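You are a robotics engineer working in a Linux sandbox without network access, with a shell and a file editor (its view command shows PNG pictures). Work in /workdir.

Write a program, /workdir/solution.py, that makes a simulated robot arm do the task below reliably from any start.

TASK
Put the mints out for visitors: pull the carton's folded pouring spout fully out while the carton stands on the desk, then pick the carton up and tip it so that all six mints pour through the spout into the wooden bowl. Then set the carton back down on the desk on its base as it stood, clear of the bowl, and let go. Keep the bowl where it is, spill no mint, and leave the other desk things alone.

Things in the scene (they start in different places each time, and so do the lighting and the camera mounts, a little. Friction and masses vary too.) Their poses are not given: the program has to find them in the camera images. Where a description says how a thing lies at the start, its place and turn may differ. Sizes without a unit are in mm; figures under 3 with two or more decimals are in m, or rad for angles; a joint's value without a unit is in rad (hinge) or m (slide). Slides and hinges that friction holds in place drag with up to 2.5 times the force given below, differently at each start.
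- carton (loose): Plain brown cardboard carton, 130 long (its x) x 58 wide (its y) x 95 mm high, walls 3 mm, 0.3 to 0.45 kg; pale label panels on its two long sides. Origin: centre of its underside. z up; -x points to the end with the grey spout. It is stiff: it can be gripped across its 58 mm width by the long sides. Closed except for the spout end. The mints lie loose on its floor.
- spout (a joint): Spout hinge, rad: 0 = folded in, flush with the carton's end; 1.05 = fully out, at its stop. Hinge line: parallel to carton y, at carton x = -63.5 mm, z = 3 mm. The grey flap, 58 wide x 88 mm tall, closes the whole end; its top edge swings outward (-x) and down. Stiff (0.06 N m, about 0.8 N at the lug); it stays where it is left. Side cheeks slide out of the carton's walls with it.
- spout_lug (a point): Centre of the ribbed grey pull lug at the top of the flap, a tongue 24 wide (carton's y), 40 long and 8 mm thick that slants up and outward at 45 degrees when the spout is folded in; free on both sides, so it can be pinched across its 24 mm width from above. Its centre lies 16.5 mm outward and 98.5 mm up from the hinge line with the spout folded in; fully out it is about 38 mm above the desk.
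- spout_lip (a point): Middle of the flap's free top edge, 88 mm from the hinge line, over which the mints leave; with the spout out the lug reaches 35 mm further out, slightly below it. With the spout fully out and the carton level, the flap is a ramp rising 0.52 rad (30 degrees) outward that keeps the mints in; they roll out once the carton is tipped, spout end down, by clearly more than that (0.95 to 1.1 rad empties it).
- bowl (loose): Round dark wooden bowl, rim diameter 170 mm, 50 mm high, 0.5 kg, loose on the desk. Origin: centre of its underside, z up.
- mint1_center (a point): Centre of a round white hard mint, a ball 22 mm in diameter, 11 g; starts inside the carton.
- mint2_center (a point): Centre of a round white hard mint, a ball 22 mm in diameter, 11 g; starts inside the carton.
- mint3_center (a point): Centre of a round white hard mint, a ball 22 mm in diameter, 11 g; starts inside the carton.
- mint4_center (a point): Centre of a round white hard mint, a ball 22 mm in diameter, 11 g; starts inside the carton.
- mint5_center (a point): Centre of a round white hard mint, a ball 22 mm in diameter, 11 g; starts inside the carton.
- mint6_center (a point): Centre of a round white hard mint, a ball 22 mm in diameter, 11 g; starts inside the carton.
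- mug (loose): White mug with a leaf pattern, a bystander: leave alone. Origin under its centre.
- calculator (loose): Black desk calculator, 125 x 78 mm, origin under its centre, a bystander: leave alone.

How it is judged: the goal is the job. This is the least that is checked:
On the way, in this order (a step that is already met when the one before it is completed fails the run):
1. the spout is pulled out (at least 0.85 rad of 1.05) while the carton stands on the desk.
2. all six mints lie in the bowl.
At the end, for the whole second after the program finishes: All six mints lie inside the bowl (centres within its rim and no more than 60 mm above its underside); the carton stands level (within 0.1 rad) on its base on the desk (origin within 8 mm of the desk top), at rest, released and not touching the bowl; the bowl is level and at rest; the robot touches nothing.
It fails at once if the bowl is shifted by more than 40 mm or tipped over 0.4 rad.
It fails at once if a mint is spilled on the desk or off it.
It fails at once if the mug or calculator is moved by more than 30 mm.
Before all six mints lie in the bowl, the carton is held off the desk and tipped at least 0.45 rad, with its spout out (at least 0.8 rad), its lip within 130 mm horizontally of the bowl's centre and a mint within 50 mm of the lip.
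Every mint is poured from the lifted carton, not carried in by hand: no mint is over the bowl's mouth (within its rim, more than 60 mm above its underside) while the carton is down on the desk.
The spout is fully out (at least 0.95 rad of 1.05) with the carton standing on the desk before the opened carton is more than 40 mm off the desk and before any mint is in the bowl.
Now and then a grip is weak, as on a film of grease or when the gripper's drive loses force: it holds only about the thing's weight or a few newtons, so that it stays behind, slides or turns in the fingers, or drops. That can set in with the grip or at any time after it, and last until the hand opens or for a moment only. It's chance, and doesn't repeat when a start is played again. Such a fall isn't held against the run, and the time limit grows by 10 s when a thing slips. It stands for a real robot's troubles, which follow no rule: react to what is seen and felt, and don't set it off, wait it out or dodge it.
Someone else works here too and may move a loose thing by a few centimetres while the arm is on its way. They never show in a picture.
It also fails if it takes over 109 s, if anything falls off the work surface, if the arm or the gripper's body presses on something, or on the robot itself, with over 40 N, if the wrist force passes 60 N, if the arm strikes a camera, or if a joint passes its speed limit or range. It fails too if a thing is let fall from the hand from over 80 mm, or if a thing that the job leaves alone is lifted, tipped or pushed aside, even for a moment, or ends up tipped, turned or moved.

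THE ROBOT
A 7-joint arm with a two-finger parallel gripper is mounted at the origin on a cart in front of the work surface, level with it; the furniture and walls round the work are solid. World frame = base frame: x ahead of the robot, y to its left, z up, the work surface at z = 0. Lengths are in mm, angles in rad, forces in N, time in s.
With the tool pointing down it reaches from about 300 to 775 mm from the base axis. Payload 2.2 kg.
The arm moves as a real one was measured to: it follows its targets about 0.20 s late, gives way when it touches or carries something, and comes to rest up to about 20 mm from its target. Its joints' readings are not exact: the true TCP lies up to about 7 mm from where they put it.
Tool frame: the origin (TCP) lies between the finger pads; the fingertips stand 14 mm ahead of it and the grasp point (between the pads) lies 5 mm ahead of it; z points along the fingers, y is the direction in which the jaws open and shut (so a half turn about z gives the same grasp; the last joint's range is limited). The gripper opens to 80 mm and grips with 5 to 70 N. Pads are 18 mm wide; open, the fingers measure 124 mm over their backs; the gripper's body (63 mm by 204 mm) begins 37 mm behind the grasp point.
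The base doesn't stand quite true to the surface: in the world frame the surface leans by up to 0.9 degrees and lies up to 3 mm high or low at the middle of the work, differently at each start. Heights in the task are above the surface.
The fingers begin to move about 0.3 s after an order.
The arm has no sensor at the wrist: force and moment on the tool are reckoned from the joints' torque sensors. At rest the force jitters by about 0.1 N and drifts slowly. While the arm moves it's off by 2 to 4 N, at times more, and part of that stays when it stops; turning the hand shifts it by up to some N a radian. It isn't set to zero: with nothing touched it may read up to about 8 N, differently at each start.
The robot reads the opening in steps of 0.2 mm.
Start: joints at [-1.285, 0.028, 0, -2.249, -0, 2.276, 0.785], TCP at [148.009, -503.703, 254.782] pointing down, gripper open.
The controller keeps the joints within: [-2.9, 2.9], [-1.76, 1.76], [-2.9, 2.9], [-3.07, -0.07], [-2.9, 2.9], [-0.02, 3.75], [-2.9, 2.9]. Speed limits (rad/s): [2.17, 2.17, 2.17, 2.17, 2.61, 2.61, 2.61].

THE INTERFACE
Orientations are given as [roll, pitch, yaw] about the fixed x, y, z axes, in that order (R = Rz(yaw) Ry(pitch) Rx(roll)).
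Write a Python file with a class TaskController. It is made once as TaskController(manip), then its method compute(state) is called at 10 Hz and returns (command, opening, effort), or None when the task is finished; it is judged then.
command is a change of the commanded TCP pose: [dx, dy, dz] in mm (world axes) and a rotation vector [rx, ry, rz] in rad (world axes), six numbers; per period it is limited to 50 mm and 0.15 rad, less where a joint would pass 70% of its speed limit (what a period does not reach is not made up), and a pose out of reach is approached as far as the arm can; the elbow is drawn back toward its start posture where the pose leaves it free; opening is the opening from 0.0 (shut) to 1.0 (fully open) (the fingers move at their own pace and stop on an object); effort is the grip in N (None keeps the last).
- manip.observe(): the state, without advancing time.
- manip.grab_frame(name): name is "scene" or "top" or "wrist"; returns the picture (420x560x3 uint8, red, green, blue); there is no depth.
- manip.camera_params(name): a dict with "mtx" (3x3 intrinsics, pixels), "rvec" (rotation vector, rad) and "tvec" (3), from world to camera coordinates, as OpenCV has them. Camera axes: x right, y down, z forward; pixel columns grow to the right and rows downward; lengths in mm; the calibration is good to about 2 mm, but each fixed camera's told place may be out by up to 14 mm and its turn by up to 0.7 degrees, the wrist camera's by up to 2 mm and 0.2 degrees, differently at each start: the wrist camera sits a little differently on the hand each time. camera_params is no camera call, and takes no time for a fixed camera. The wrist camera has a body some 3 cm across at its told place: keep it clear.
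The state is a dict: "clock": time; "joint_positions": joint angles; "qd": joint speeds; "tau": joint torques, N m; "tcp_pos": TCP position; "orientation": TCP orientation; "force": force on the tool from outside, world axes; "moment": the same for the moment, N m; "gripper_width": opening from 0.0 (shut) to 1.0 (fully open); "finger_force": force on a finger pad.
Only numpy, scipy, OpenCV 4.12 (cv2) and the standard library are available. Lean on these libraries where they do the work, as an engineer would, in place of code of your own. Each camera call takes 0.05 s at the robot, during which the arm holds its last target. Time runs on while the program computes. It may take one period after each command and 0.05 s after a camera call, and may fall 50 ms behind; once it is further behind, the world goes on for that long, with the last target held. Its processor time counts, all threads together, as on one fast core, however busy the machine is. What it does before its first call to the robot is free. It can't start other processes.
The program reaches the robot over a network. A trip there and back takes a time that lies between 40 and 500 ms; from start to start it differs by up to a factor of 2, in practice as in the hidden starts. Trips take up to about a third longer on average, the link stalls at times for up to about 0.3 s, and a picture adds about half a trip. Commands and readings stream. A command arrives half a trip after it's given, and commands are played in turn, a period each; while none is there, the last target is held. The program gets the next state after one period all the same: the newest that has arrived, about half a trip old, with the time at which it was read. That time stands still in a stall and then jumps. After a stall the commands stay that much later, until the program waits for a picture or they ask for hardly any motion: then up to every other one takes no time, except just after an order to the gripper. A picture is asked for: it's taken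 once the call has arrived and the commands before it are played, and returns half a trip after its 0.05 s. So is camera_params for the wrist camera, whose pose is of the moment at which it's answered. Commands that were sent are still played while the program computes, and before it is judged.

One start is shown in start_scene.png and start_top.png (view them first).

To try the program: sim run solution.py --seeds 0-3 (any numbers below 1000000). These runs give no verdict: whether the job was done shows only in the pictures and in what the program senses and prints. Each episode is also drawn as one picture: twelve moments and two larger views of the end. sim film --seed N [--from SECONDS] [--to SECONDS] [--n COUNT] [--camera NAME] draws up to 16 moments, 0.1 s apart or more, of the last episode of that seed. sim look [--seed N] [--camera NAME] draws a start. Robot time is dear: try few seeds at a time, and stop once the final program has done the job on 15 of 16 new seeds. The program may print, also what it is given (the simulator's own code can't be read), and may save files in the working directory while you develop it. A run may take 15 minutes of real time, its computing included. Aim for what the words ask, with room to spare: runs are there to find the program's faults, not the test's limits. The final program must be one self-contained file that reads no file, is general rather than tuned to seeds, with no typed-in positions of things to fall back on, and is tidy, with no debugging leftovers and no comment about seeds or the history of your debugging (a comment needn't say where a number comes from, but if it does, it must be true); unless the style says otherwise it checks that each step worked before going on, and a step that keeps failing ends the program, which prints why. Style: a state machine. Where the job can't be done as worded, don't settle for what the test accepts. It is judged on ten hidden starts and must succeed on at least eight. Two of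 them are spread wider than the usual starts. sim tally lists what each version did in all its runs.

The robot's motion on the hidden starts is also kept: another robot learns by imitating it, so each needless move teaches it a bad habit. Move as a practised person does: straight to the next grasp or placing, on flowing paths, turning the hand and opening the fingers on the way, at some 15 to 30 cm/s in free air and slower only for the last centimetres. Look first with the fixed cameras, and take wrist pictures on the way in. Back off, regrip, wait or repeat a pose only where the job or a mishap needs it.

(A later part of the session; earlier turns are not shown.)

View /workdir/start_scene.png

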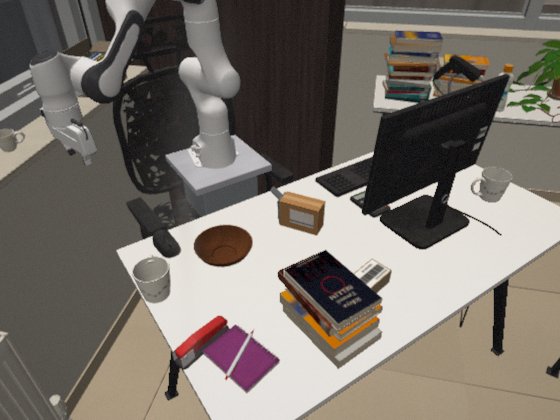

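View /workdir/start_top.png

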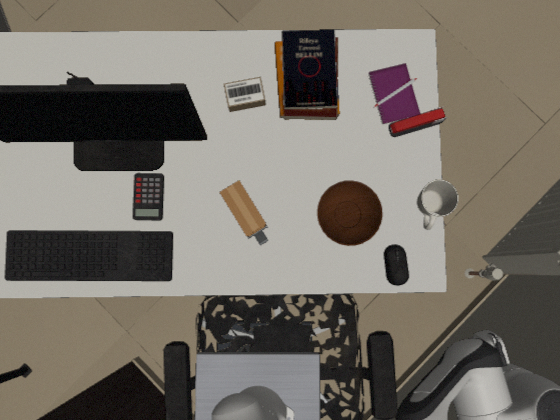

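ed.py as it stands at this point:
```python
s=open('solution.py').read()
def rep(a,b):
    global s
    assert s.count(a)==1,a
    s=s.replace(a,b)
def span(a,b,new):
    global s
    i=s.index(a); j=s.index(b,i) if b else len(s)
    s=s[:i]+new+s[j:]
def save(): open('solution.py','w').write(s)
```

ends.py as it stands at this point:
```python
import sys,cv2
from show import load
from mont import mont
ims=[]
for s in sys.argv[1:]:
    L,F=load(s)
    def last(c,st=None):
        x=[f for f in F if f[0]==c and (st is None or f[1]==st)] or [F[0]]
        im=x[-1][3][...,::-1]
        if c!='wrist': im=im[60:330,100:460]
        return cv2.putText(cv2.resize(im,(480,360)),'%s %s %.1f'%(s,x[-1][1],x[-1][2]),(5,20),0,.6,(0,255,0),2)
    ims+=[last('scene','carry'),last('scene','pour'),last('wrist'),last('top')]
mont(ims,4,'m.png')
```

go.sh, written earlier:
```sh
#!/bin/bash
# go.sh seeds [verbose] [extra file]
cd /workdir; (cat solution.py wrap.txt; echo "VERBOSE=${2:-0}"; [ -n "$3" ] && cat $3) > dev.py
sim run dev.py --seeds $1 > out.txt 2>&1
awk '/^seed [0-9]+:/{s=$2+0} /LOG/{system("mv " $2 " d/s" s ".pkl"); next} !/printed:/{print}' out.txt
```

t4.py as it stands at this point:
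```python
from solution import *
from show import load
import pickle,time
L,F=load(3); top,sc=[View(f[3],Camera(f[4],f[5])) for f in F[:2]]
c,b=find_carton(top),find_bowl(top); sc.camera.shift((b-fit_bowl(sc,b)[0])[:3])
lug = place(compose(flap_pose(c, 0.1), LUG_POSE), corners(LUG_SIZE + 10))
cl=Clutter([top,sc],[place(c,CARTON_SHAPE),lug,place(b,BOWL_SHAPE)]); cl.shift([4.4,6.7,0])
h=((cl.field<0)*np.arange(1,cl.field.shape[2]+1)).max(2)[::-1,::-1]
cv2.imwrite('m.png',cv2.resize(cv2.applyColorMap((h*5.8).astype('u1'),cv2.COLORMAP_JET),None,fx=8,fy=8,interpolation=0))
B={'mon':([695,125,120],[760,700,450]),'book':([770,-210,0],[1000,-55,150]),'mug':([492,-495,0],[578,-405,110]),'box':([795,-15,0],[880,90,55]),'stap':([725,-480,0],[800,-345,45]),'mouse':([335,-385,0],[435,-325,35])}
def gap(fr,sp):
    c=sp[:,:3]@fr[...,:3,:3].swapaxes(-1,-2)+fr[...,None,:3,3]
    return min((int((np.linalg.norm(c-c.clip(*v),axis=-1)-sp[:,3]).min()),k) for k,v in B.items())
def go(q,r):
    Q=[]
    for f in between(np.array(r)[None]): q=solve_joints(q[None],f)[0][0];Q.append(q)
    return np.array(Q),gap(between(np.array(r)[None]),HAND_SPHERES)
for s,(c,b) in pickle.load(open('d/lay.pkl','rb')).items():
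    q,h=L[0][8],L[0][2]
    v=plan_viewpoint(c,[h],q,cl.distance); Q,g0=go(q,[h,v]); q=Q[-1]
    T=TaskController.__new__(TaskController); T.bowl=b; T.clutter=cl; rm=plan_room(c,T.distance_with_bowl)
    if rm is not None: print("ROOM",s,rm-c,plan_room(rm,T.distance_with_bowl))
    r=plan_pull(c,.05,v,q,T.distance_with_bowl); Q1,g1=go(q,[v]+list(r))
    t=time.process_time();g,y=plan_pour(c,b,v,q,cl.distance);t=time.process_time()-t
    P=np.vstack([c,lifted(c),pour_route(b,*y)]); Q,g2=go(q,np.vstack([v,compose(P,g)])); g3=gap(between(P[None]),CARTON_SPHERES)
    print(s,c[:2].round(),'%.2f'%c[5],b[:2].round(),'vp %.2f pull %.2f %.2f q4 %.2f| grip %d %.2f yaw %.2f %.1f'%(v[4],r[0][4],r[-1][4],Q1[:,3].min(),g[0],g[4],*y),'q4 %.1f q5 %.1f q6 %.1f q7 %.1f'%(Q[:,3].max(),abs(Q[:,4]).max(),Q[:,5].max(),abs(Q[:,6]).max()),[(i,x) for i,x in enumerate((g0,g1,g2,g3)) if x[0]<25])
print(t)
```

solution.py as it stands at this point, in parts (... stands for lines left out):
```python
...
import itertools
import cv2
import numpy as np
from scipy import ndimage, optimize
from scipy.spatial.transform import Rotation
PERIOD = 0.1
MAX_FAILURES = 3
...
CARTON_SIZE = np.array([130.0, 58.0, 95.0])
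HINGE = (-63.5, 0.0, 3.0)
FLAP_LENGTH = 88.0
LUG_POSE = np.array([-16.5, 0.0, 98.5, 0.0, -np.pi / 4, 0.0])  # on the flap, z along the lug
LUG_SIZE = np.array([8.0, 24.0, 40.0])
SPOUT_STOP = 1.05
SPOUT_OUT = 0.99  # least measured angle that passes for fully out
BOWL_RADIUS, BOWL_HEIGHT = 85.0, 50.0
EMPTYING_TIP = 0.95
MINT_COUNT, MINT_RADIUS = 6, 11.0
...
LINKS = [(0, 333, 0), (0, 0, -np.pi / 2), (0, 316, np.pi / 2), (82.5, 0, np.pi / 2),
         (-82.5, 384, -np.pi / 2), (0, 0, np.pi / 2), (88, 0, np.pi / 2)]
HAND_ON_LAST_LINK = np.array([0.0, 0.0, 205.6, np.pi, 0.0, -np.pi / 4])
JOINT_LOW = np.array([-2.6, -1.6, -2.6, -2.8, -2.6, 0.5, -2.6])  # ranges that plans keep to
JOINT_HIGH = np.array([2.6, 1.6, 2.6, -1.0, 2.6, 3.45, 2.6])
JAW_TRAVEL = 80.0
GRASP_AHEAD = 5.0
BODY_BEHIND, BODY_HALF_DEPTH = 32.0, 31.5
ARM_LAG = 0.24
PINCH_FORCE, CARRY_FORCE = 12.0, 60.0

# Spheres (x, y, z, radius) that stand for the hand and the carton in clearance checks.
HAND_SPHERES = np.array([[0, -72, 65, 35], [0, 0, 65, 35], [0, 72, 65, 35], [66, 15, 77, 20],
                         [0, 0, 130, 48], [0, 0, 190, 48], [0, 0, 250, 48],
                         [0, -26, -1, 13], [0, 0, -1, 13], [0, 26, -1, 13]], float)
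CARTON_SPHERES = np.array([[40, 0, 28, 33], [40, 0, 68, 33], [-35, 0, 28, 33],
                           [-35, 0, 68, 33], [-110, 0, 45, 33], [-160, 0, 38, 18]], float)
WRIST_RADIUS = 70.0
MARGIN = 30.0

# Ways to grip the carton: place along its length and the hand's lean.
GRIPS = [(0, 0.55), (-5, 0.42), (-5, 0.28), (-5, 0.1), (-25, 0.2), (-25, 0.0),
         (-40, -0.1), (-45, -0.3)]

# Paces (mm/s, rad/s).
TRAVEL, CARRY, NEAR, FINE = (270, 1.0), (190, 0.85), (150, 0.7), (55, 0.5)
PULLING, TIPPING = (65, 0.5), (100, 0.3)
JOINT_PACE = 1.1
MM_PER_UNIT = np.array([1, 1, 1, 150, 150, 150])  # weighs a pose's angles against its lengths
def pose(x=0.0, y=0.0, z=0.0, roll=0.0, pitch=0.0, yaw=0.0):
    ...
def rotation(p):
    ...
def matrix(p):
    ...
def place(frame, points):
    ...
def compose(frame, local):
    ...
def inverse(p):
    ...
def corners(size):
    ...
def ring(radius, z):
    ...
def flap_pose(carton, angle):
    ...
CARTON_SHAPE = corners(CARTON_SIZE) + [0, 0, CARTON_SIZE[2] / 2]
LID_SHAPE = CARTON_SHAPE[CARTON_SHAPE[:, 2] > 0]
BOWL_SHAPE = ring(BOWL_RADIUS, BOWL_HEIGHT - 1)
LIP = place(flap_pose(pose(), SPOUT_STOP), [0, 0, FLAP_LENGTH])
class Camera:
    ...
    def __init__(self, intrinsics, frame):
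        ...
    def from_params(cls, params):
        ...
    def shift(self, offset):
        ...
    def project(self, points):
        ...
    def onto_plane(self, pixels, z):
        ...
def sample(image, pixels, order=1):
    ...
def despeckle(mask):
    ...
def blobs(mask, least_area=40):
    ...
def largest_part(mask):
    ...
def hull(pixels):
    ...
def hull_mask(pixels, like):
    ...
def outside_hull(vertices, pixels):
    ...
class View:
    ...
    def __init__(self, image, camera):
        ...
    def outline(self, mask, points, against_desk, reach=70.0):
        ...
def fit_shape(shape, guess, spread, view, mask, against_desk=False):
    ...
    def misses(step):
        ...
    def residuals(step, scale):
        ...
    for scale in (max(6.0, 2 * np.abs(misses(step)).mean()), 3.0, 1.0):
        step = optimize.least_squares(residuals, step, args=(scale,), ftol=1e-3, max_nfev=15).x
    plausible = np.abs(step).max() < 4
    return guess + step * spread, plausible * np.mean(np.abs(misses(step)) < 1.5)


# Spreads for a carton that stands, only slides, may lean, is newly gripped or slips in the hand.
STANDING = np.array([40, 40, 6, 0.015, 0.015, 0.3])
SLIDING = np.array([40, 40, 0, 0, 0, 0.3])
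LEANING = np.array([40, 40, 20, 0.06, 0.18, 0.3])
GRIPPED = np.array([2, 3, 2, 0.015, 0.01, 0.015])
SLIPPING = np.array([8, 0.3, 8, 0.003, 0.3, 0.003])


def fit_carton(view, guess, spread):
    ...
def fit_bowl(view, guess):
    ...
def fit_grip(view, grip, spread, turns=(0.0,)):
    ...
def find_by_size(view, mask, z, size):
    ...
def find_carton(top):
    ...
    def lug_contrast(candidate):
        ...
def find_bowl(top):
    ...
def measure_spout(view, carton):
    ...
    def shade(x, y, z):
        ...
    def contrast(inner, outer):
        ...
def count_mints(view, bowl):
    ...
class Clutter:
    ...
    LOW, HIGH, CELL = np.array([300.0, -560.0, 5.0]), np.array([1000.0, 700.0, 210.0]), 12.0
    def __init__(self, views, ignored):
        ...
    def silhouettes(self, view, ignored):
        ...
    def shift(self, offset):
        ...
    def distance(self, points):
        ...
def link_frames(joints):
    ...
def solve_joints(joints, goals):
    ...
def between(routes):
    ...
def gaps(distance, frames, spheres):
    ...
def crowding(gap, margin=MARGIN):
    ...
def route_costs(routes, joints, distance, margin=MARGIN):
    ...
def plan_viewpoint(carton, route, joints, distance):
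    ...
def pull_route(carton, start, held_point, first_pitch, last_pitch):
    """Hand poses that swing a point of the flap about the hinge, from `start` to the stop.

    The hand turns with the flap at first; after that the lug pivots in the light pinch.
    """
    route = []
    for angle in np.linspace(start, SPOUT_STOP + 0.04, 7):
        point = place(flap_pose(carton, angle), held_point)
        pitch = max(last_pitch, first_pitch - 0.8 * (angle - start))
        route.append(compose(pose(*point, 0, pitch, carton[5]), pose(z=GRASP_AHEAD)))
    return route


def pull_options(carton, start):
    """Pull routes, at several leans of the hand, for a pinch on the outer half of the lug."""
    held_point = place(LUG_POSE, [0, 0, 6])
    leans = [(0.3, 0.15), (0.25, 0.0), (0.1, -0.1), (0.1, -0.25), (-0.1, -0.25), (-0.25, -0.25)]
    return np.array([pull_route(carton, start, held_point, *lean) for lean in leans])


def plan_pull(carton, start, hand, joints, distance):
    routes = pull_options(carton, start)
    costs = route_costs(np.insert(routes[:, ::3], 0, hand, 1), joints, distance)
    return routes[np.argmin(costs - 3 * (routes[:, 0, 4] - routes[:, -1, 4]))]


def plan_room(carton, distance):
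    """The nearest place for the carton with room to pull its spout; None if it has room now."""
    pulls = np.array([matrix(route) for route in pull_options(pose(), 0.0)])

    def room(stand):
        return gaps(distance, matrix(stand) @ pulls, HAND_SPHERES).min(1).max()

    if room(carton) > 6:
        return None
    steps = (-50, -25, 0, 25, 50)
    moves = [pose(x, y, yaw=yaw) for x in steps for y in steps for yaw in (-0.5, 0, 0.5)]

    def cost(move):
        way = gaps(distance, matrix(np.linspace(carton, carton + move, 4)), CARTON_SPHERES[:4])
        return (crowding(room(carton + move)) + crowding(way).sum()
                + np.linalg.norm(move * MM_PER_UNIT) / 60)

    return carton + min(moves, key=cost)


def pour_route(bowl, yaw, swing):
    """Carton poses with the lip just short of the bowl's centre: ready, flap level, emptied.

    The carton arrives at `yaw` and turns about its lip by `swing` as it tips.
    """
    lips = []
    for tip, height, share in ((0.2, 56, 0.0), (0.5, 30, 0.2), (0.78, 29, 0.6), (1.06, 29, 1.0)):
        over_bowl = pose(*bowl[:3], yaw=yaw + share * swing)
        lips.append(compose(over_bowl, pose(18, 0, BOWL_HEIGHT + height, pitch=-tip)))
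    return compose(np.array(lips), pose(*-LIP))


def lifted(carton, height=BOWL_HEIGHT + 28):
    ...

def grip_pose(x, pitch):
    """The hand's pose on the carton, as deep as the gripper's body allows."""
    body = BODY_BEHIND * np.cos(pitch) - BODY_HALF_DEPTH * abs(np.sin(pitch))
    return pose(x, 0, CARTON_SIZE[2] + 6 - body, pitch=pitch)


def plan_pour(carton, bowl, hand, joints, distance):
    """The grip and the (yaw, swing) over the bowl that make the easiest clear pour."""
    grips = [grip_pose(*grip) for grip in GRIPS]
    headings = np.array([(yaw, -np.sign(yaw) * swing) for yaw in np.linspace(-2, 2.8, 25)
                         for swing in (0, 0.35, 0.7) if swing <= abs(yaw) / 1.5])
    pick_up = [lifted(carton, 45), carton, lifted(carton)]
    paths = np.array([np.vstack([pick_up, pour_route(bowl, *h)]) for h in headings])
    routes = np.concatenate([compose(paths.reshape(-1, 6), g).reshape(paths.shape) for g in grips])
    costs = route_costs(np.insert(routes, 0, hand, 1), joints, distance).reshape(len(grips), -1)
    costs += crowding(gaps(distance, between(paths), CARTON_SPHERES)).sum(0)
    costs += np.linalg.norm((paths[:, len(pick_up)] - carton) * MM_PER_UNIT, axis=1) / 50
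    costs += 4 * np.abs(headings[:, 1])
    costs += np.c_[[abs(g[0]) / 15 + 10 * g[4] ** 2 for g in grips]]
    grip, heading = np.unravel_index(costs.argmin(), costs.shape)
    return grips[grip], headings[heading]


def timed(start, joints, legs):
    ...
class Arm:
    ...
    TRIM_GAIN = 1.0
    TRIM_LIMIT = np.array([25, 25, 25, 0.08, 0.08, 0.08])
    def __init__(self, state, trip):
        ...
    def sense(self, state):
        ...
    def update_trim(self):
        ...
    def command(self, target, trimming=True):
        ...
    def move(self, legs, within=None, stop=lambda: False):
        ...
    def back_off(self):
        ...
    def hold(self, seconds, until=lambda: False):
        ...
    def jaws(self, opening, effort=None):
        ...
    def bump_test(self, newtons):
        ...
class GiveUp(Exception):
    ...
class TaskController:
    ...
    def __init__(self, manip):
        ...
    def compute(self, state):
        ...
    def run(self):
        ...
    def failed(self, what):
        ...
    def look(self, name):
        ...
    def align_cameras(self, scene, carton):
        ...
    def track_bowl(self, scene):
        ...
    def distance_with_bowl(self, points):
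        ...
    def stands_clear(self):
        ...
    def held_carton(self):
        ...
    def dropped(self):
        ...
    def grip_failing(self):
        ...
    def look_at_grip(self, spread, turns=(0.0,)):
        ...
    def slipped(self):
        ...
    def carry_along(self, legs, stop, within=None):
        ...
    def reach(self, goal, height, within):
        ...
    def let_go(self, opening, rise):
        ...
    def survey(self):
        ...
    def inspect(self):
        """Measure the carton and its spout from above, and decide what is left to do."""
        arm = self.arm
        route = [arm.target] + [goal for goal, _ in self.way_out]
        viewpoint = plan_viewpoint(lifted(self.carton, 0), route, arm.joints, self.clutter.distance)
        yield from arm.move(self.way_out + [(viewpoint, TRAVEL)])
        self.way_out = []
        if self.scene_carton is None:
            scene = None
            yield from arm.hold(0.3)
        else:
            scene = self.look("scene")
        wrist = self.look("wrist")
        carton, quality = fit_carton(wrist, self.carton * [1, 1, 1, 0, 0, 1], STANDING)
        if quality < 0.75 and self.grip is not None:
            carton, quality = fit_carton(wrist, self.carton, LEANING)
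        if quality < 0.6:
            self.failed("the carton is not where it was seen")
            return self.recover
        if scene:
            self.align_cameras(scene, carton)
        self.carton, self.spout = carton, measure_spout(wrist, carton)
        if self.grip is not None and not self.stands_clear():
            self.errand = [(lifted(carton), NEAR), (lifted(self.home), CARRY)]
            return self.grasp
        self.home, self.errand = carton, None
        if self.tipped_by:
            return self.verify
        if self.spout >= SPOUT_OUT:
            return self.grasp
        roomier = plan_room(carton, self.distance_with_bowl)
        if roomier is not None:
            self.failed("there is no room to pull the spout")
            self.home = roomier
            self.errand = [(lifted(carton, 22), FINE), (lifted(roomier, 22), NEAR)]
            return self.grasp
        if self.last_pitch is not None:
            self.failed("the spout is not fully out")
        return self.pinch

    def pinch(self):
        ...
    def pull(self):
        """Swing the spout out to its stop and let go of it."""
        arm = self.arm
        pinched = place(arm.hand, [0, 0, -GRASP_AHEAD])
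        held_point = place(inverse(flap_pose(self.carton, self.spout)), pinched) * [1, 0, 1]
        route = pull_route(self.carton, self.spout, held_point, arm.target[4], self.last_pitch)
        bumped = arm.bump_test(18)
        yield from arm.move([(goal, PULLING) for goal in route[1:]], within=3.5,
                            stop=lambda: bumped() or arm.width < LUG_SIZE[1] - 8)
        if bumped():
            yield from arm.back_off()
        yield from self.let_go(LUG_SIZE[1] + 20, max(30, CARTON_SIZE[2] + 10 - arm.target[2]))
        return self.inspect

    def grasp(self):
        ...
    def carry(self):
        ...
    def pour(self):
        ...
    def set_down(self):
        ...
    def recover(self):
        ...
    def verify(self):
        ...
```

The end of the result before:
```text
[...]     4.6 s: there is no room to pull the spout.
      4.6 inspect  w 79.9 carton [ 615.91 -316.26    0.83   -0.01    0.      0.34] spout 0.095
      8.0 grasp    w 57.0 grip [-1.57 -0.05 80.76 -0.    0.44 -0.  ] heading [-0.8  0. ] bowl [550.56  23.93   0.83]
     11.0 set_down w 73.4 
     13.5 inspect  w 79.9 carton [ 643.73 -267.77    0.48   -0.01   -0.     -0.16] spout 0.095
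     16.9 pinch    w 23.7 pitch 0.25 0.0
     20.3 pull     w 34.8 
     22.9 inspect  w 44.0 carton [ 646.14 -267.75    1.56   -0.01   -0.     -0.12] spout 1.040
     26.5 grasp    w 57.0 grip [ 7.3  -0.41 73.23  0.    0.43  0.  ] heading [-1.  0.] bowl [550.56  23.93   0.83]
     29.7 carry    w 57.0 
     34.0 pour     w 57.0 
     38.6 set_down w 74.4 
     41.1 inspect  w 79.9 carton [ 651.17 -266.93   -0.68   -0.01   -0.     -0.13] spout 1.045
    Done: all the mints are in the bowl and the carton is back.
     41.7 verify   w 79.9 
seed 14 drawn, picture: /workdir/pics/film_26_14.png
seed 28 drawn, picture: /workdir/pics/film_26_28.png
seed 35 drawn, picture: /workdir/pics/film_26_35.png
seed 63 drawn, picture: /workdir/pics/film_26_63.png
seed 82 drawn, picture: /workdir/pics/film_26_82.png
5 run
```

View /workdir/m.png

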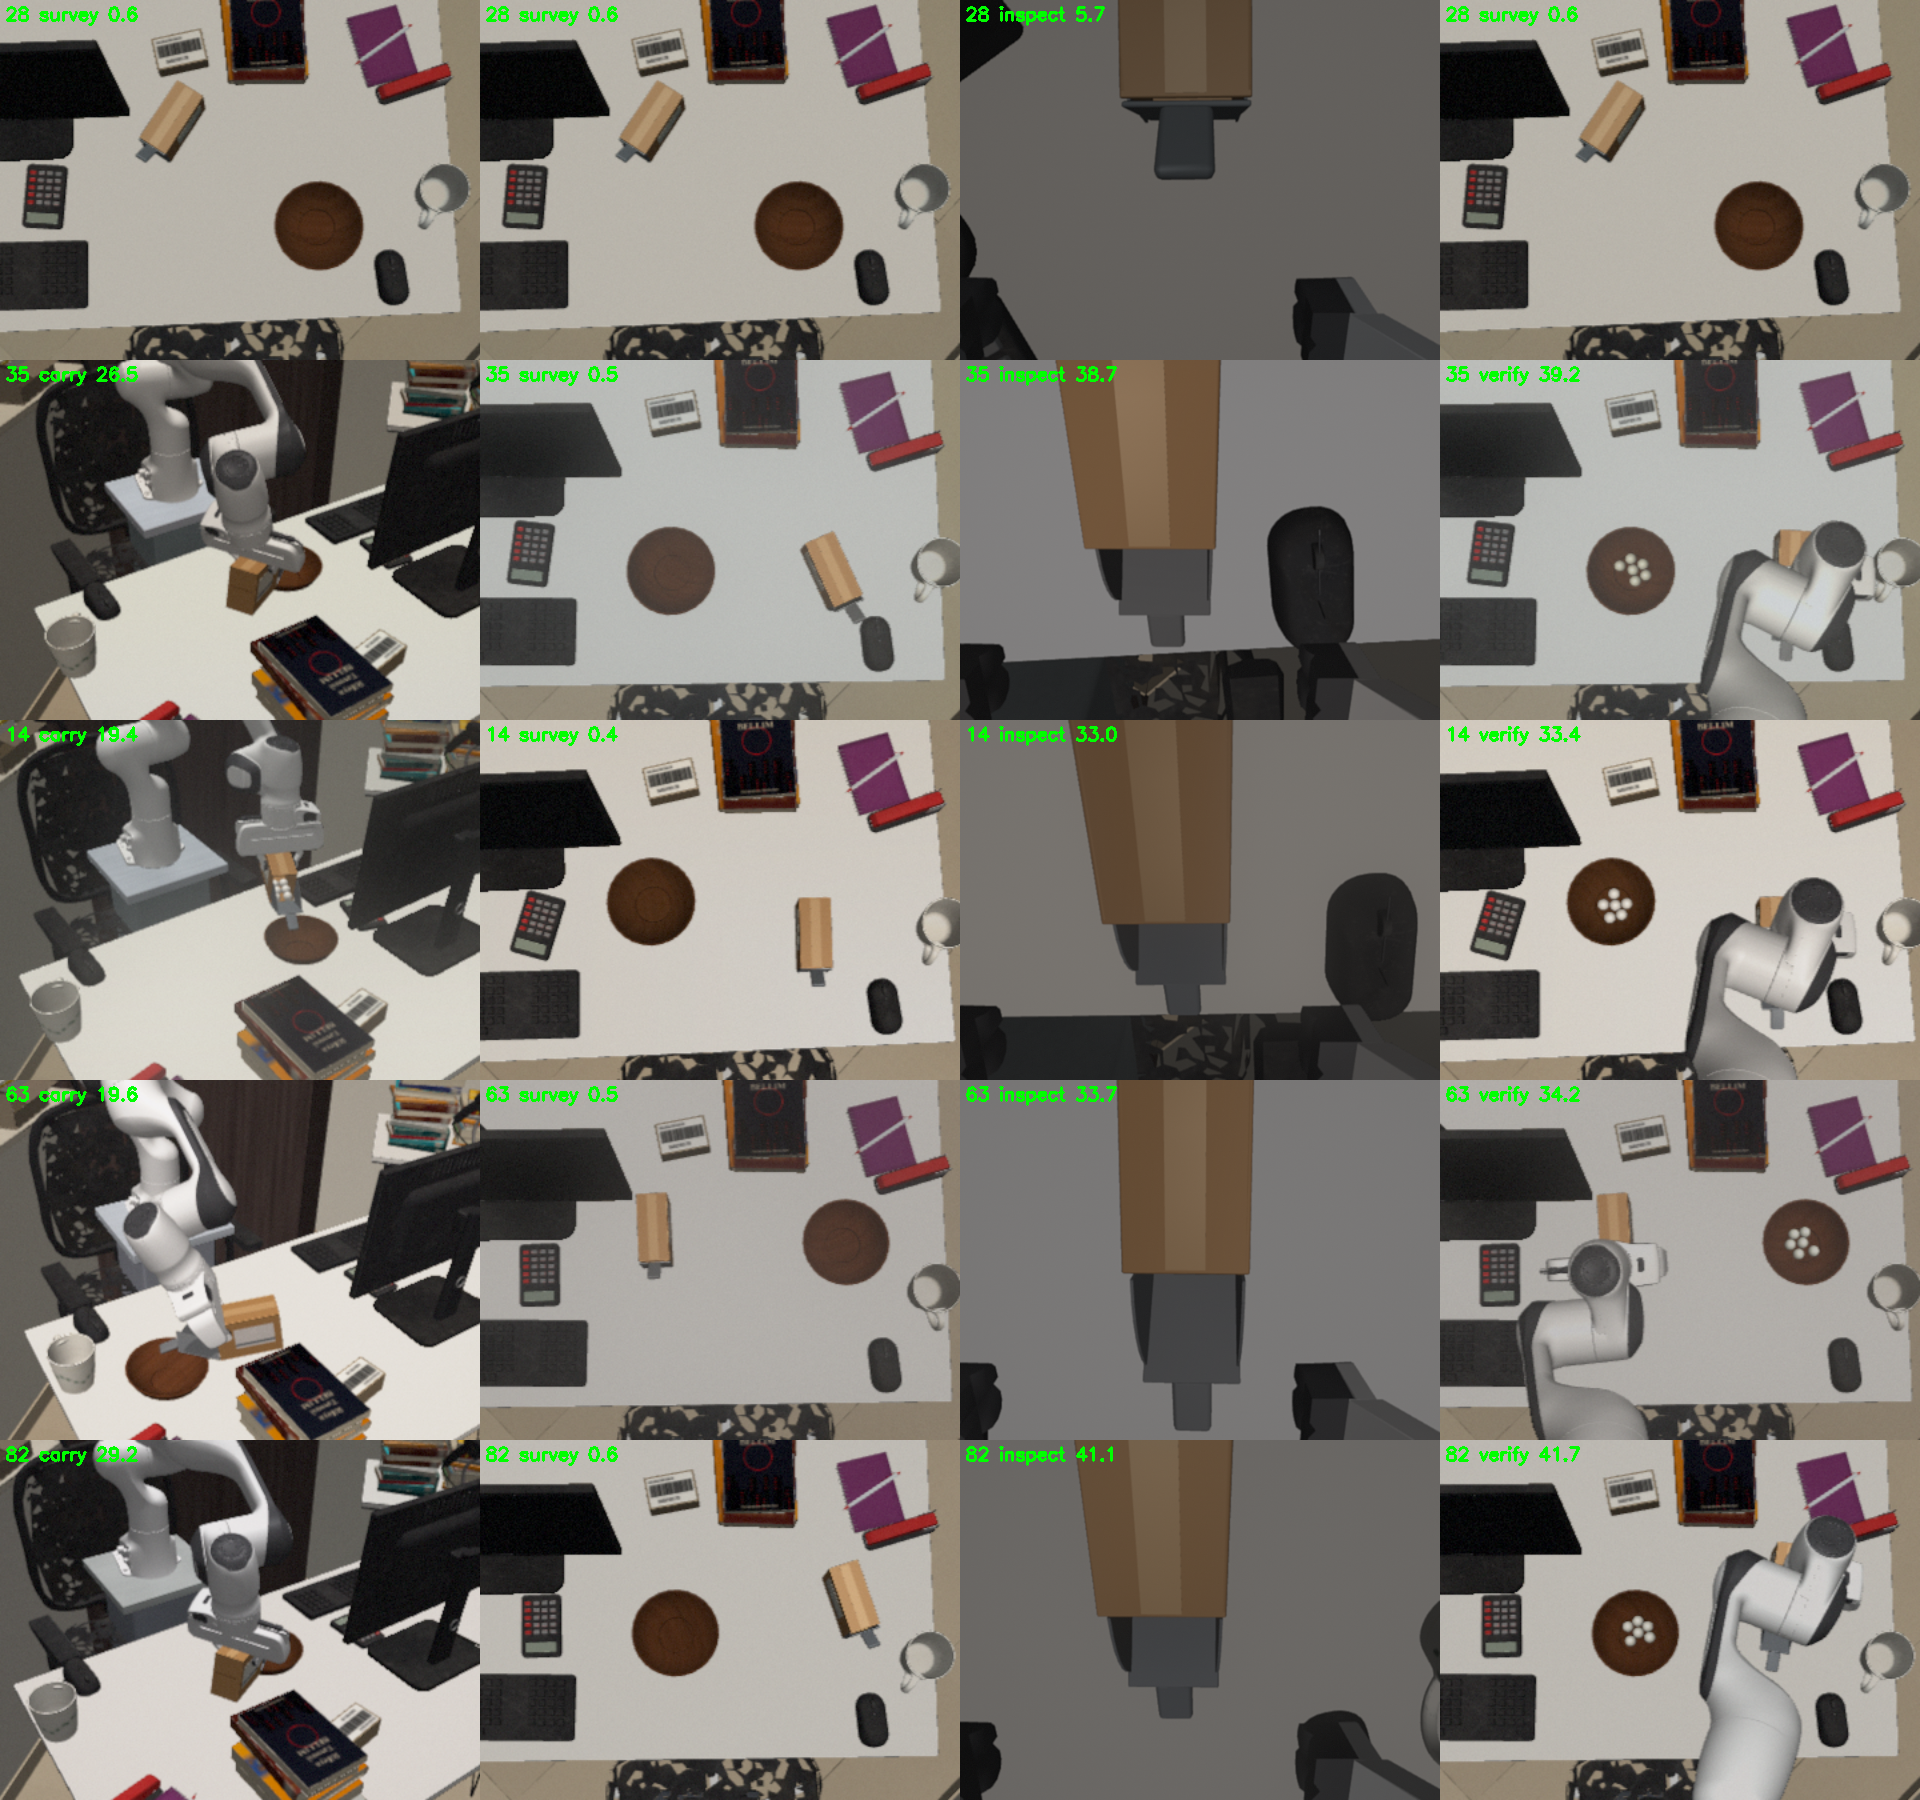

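```bash
cd /workdir; python3 - <<'E'
from ed import *
span("def plan_room","def pour_route",'''def room(carton, routes, distance):
    """The gap left by the best of some hand routes, given as matrices in the carton's frame."""
    return gaps(distance, matrix(carton) @ routes, HAND_SPHERES).min(1).max()


def plan_room(carton, routes, distance):
    """A place for the carton, close to where it stands, that leaves room for one of the routes."""
    steps = np.linspace(-75, 75, 7)
    moves = np.array([pose(x, y, yaw=yaw) for x in steps for y in steps for yaw in (-0.5, 0, 0.5)])
    ways = np.array([matrix(carton + share * moves) for share in (0.33, 0.66, 1.0)])
    costs = crowding(np.array([room(carton + move, routes, distance) for move in moves]))
    costs += crowding(gaps(distance, ways, CARTON_SPHERES)).mean(0)
    return carton + moves[np.argmin(costs + np.linalg.norm(moves * MM_PER_UNIT, axis=1) / 40)]


''')
rep("def plan_pour(",'''PULL_ROUTES = np.array([matrix(route) for route in pull_options(pose(), 0.0)])
GRIP_ROUTES = np.array([matrix(grip_pose(*grip) + [pose(), pose(z=45)]) for grip in GRIPS])


def plan_pour(''')
rep("(-0.1, -0.25), (-0.25, -0.25)]","(-0.1, -0.25), (-0.25, -0.25),\n             (-0.5, -0.5)]")
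rep("SPOUT_STOP + 0.04, 7","SPOUT_STOP + 0.07, 7")
rep("6, 0.015, 0.015, 0.3","6, 0.01, 0.01, 0.3")
rep("MARGIN = 30.0","MARGIN, LEAST_ROOM = 30.0, 6.0  # the gap that plans aim for, and the least that will do")
span("        roomier = plan_room(carton, self","            return self.grasp",'''        pull_room = room(carton, PULL_ROUTES, self.distance_with_bowl)
        if pull_room < min(LEAST_ROOM, room(carton, GRIP_ROUTES, self.distance_with_bowl)):
            self.failed("there is no room to pull the spout")
            self.home = plan_room(carton, PULL_ROUTES, self.distance_with_bowl)
            self.errand = [(lifted(carton, 22), FINE), (lifted(self.home, 22), NEAR)]
''')
span('''        yield from arm.move([(goal, PULLING)''',"        if bumped():",'''        legs = [(goal, PULLING) for goal in route[1:]]
        pulled = yield from arm.move(legs, 3.5, lambda: bumped() or arm.width < LUG_SIZE[1] - 8)
        if pulled and room(self.carton, GRIP_ROUTES, self.distance_with_bowl) < LEAST_ROOM:
            hold = compose(inverse(self.carton), arm.target + pose(z=5))
            self.carton = plan_room(self.carton, GRIP_ROUTES, self.distance_with_bowl)
            arm.effort = DRAG_FORCE
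            yield from arm.move([(compose(self.carton, hold), PULLING)], 8.0, bumped)
''')
rep("Swing the spout out to its stop and let go of it.","Swing the spout out to its stop; draw the carton out by it if it is too hemmed in to grip.")
rep("PINCH_FORCE, CARRY_FORCE = 12.0, 60.0","PINCH_FORCE, DRAG_FORCE, CARRY_FORCE = 12.0, 40.0, 65.0")
rep("    costs += 4 * np.abs(headings[:, 1])\n","    costs += 4 * np.abs(headings[:, 1]) + 12 * (headings[:, 0] - 2).clip(0)\n")
save()
E
python3 - <<'E'
s=open('/workdir/t4.py').read()
i=s.index('rm=plan_room'); j=s.index('    r=plan_pull')
s=s[:i]+'D=T.distance_with_bowl; a,g=room(c,PULL_ROUTES,D),room(c,GRIP_ROUTES,D)\n    if min(a,g)<6: print("ROOM",s,int(a),int(g),plan_room(c,PULL_ROUTES if a<g else GRIP_ROUTES,D)-c)\n'+s[j:]
open('/workdir/t4.py','w').write(s)
E
python3 t4.py | grep -E "ROOM|\(|yaw 2\.[2-9]"; ./go.sh 28,61,37,63 0; python3 ends.py 28 61 37 63
```

View /workdir/m.png

```text
1 [ 525. -199.] 0.17 [653.  45.] vp 0.15 pull 0.25 0.00 q4 -2.60| grip 0 0.55 yaw -1.60 0.7 q4 -1.6 q5 0.6 q6 2.5 q7 2.2 [(2, (13, 'mon'))]
ROOM 9 -9 69 [25. 50.  0.  0.  0.  0.]
9 [ 578. -252.] 0.26 [678.  11.] vp 0.15 pull 0.30 0.15 q4 -2.25| grip 0 0.55 yaw -1.80 0.7 q4 -1.3 q5 0.5 q6 2.4 q7 2.3 [(1, (-7, 'mouse')), (2, (22, 'mon')), (3, (21, 'book'))]
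17 [ 573. -290.] -0.15 [602.  48.] vp 0.15 pull 0.10 -0.25 q4 -2.52| grip 0 0.55 yaw -1.20 0.0 q4 -1.2 q5 0.6 q6 2.4 q7 2.5 [(1, (21, 'mouse')), (2, (20, 'mug'))]
18 [ 494. -219.] 0.30 [570.  94.] vp 0.15 pull 0.10 -0.25 q4 -2.62| grip -5 0.10 yaw 2.60 -0.0 q4 -1.6 q5 0.5 q6 2.6 q7 1.9 [(1, (18, 'mouse'))]
24 [ 545. -174.] -0.10 [568.  82.] vp 0.15 pull 0.25 0.00 q4 -2.65| grip -5 0.10 yaw 2.60 -0.0 q4 -1.6 q5 0.4 q6 2.6 q7 1.9 []
ROOM 28 -11 10 [-25. -50.   0.   0.   0.   0.]
28 [690.  50.] -0.59 [ 484. -226.] vp -0.30 pull -0.25 -0.25 q4 -2.18| grip 0 0.55 yaw 0.60 -0.0 q4 -0.9 q5 0.8 q6 2.6 q7 1.8 [(1, (18, 'mon')), (2, (-35, 'mon'))]
29 [ 642. -109.] 0.38 [607.  84.] vp 0.15 pull 0.25 0.00 q4 -2.30| grip 0 0.55 yaw -1.40 0.0 q4 -1.2 q5 0.6 q6 2.3 q7 2.7 [(2, (12, 'mon'))]
ROOM 35 -23 50 [ 0.  50.   0.   0.   0.  -0.5]
35 [ 520. -270.] 0.41 [520.  35.] vp 0.15 pull -0.10 -0.25 q4 -2.41| grip -5 0.42 yaw -0.80 0.0 q4 -1.8 q5 1.1 q6 2.7 q7 2.6 [(1, (-13, 'mouse')), (3, (17, 'mouse'))]
37 [ 495. -177.] 0.19 [607.  92.] vp 0.15 pull 0.25 0.00 q4 -2.71| grip 0 0.55 yaw -1.40 0.0 q4 -1.7 q5 0.6 q6 2.3 q7 2.7 [(2, (5, 'mon'))]
38 [626.  80.] 0.09 [ 557. -301.] vp -0.15 pull 0.10 -0.25 q4 -2.60| grip -45 -0.30 yaw 1.00 -0.3 q4 -1.9 q5 1.5 q6 3.0 q7 1.7 [(3, (17, 'mon'))]
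39 [ 566. -130.] 0.05 [574. 122.] vp 0.15 pull 0.25 0.00 q4 -2.61| grip 0 0.55 yaw 2.80 -0.3 q4 -1.6 q5 0.7 q6 2.8 q7 1.7 []
ROOM 43 35 -8 [-50.   0.   0.   0.   0.   0.]
43 [686.  44.] -0.21 [ 609. -316.] vp -0.30 pull -0.25 -0.25 q4 -2.36| grip -45 -0.30 yaw 1.80 -0.3 q4 -1.0 q5 0.8 q6 2.9 q7 1.5 [(2, (21, 'mon'))]
ROOM 48 0 22 [-50. -25.   0.   0.   0.   0.]
ROOM 51 1 59 [25. 25.  0.  0.  0.  0.]
51 [ 603. -262.] 0.15 [587. -69.] vp 0.15 pull 0.30 0.15 q4 -2.19| grip -5 0.42 yaw -1.00 0.0 q4 -1.3 q5 0.9 q6 2.7 q7 2.4 [(1, (2, 'mouse'))]
52 [ 551. -308.] -0.74 [639.  12.] vp 0.15 pull 0.25 0.00 q4 -2.46| grip -45 -0.30 yaw 2.80 -0.7 q4 -1.1 q5 0.8 q6 3.0 q7 2.0 [(2, (18, 'mon'))]
61 [ 626. -185.] 0.25 [646. 109.] vp 0.15 pull 0.25 0.00 q4 -2.30| grip 0 0.55 yaw -2.00 0.7 q4 -1.2 q5 0.6 q6 2.5 q7 2.6 [(2, (-22, 'mon'))]
63 [641.  84.] 0.07 [ 623. -287.] vp -0.15 pull 0.10 -0.25 q4 -2.55| grip -45 -0.30 yaw 1.40 -0.0 q4 -1.1 q5 0.9 q6 3.0 q7 1.4 [(3, (7, 'mon'))]
75 [ 624. -170.] 0.08 [607.  55.] vp 0.15 pull 0.25 0.00 q4 -2.38| grip -5 0.42 yaw -1.20 0.0 q4 -1.4 q5 0.8 q6 2.4 q7 2.7 [(2, (22, 'mon'))]
ROOM 78 13 -11 [ 0. 50.  0.  0.  0.  0.]
78 [ 557. -334.] -0.33 [539.   6.] vp 0.15 pull -0.10 -0.25 q4 -2.53| grip -45 -0.30 yaw 1.80 -0.0 q4 -1.9 q5 1.0 q6 3.0 q7 1.8 [(1, (6, 'mouse')), (2, (9, 'mug'))]
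81 [ 530. -305.] -0.27 [561.  46.] vp 0.15 pull 0.10 -0.25 q4 -2.63| grip -45 -0.30 yaw 2.40 -0.3 q4 -1.7 q5 0.9 q6 3.1 q7 1.8 []
ROOM 82 -40 70 [50.  50.   0.   0.   0.  -0.5]
82 [ 616. -318.] 0.33 [548.  21.] vp 0.15 pull 0.10 -0.25 q4 -2.11| grip -5 0.42 yaw -1.00 0.0 q4 -1.2 q5 1.0 q6 2.6 q7 2.6 [(1, (-15, 'mug')), (3, (18, 'mug'))]
83 [ 570. -165.] 0.19 [627.  61.] vp 0.15 pull 0.25 0.00 q4 -2.52| grip 0 0.55 yaw -1.80 0.7 q4 -1.5 q5 0.6 q6 2.4 q7 2.4 [(2, (11, 'mon'))]
87 [613.  89.] 0.60 [ 653. -225.] vp 0.00 pull 0.10 -0.10 q4 -2.49| grip -40 -0.10 yaw 2.00 -0.3 q4 -1.0 q5 0.8 q6 2.7 q7 1.6 [(3, (17, 'mon'))]
ROOM 88 -15 64 [-50.  50.   0.   0.   0.   0.]
88 [ 543. -259.] 0.32 [534.  29.] vp 0.15 pull -0.10 -0.25 q4 -2.43| grip -5 0.42 yaw -0.80 0.0 q4 -1.7 q5 1.1 q6 2.7 q7 2.6 [(1, (-13, 'mouse'))]
89 [ 579. -131.] -0.50 [557. 120.] vp 0.15 pull 0.25 0.00 q4 -2.57| grip -5 0.42 yaw 2.80 -0.3 q4 -1.7 q5 0.5 q6 2.8 q7 1.7 []
ROOM 92 -17 25 [-50.  50.   0.   0.   0.   0.]
92 [ 606. -337.] -0.27 [575. -77.] vp 0.00 pull -0.50 -0.50 q4 -2.47| grip -5 0.42 yaw -1.00 0.0 q4 -1.0 q5 1.0 q6 2.7 q7 2.5 [(1, (-4, 'mouse')), (2, (9, 'mug'))]
ROOM 93 34 1 [ 0. 25.  0.  0.  0.  0.]
93 [ 569. -342.] -0.63 [665.  20.] vp 0.15 pull 0.10 -0.25 q4 -2.50| grip -45 -0.30 yaw 2.80 -0.7 q4 -0.9 q5 0.8 q6 3.0 q7 1.9 [(2, (1, 'mon')), (3, (12, 'mug'))]
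95 [ 522. -301.] -0.43 [653. 148.] vp 0.15 pull 0.25 0.00 q4 -2.57| grip 0 0.55 yaw -1.80 0.3 q4 -1.4 q5 0.5 q6 2.4 q7 2.8 [(2, (-35, 'mon')), (3, (9, 'mon'))]
99 [ 651. -196.] 0.62 [514.   5.] vp 0.15 pull 0.25 0.00 q4 -2.03| grip -5 0.10 yaw 1.60 -0.0 q4 -1.6 q5 1.0 q6 2.5 q7 1.6 [(1, (19, 'mug'))]
seed 28: stopped at 7.38 s: the arm or the gripper's body pressed on something with over 40 N (gripper body/arm wrist3 on monitor_c_c0) (7.38 s, 0.37 s of it while the program computed)
  peaks (forces smoothed over 0.04 s; joint_speed as a share of its limit): {'wrist_N': 41.1, 'joint_speed': 0.53}
    5.7 s: there is no room to pull the spout.
      5.7 inspect  w 79.9 carton [705.37  46.59   6.85  -0.    -0.01  -0.57] spout 0.165
seed 61: ran (37.37 s, 0.37 s of it while the program computed)
  peaks (forces smoothed over 0.04 s; joint_speed as a share of its limit): {'wrist_N': 9.19, 'joint_speed': 0.44}
      5.1 inspect  w 79.9 carton [ 625.48 -183.29   -2.27   -0.01   -0.01    0.26] spout 0.095
      7.8 pinch    w 23.7 pitch 0.25 0.0
     11.9 pull     w 36.0 
     14.4 inspect  w 44.0 carton [ 623.56 -185.44   -2.18   -0.01   -0.01    0.26] spout 1.050
     17.9 grasp    w 57.0 grip [ 8.02 -0.91 82.83  0.    0.57  0.01] heading [-1.4  0. ] bowl [649.57 108.88  -2.27]
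     22.1 carry    w 57.0 
     26.5 pour     w 57.0 
     32.8 set_down w 69.3 
     35.3 inspect  w 79.9 carton [ 627.53 -185.07   -3.45   -0.01   -0.01    0.27] spout 1.055
    Done: all the mints are in the bowl and the carton is back.
     35.9 verify   w 79.9 
seed 37: ran (45.9 s, 0.31 s of it while the program computed)
  peaks (forces smoothed over 0.04 s; joint_speed as a share of its limit): {'wrist_N': 11.03, 'joint_speed': 0.42}
      4.8 inspect  w 79.9 carton [ 493.34 -173.85   -0.61   -0.02   -0.      0.21] spout 0.025
      7.6 pinch    w 23.7 pitch 0.25 0.0
     11.5 pull     w 33.6 
    13.9 s: the spout is not fully out.
     13.9 inspect  w 44.0 carton [ 491.3  -175.     -2.     -0.02   -0.      0.21] spout 0.140
    19.0 s: the fingers missed the lug.
     19.0 pinch    w 40.1 pitch 0.25 0.0
     21.0 inspect  w 45.9 carton [ 491.52 -174.87   -0.71   -0.02   -0.      0.21] spout 1.035
     24.6 grasp    w 57.0 grip [ 6.33 -0.43 85.02  0.03  0.55  0.01] heading [ 2.6 -0. ] bowl [603.99  93.57  -0.61]
     29.7 carry    w 57.0 
     34.2 pour     w 57.0 
     41.5 set_down w 67.9 
     43.8 inspect  w 79.9 carton [ 494.89 -176.4    -1.44   -0.02   -0.      0.2 ] spout 1.040
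    Done: all the mints are in the bowl and the carton is back.
     44.4 verify   w 79.9 
seed 63: ran (35.48 s, 0.32 s of it while the program computed)
  peaks (forces smoothed over 0.04 s; joint_speed as a share of its limit): {'wrist_N': 10.75, 'joint_speed': 0.48}
      5.1 inspect  w 79.9 carton [644.84  92.86   5.72  -0.    -0.03   0.08] spout 0.045
      7.6 pinch    w 23.7 pitch 0.10 -0.24999999999999978
     10.8 pull     w 34.5 
     13.0 inspect  w 44.0 carton [642.24  92.99   2.92  -0.    -0.01   0.1 ] spout 1.030
     16.3 grasp    w 57.0 grip [-44.9   -0.9   79.21  -0.    -0.29  -0.  ] heading [ 1.2 -0.7] bowl [ 627.08 -280.11    5.72]
     20.2 carry    w 57.0 
     25.4 pour     w 57.0 
     31.5 set_down w 66.9 
     33.5 inspect  w 79.9 carton [641.02  92.84   2.2   -0.     0.     0.09] spout 1.110
    Done: all the mints are in the bowl and the carton is back.
     34.0 verify   w 79.9 
seed 28 drawn, picture: /workdir/pics/film_30_28.png
seed 37 drawn, picture: /workdir/pics/film_30_37.png
seed 61 drawn, picture: /workdir/pics/film_30_61.png
seed 63 drawn, picture: /workdir/pics/film_30_63.png
4 run
```

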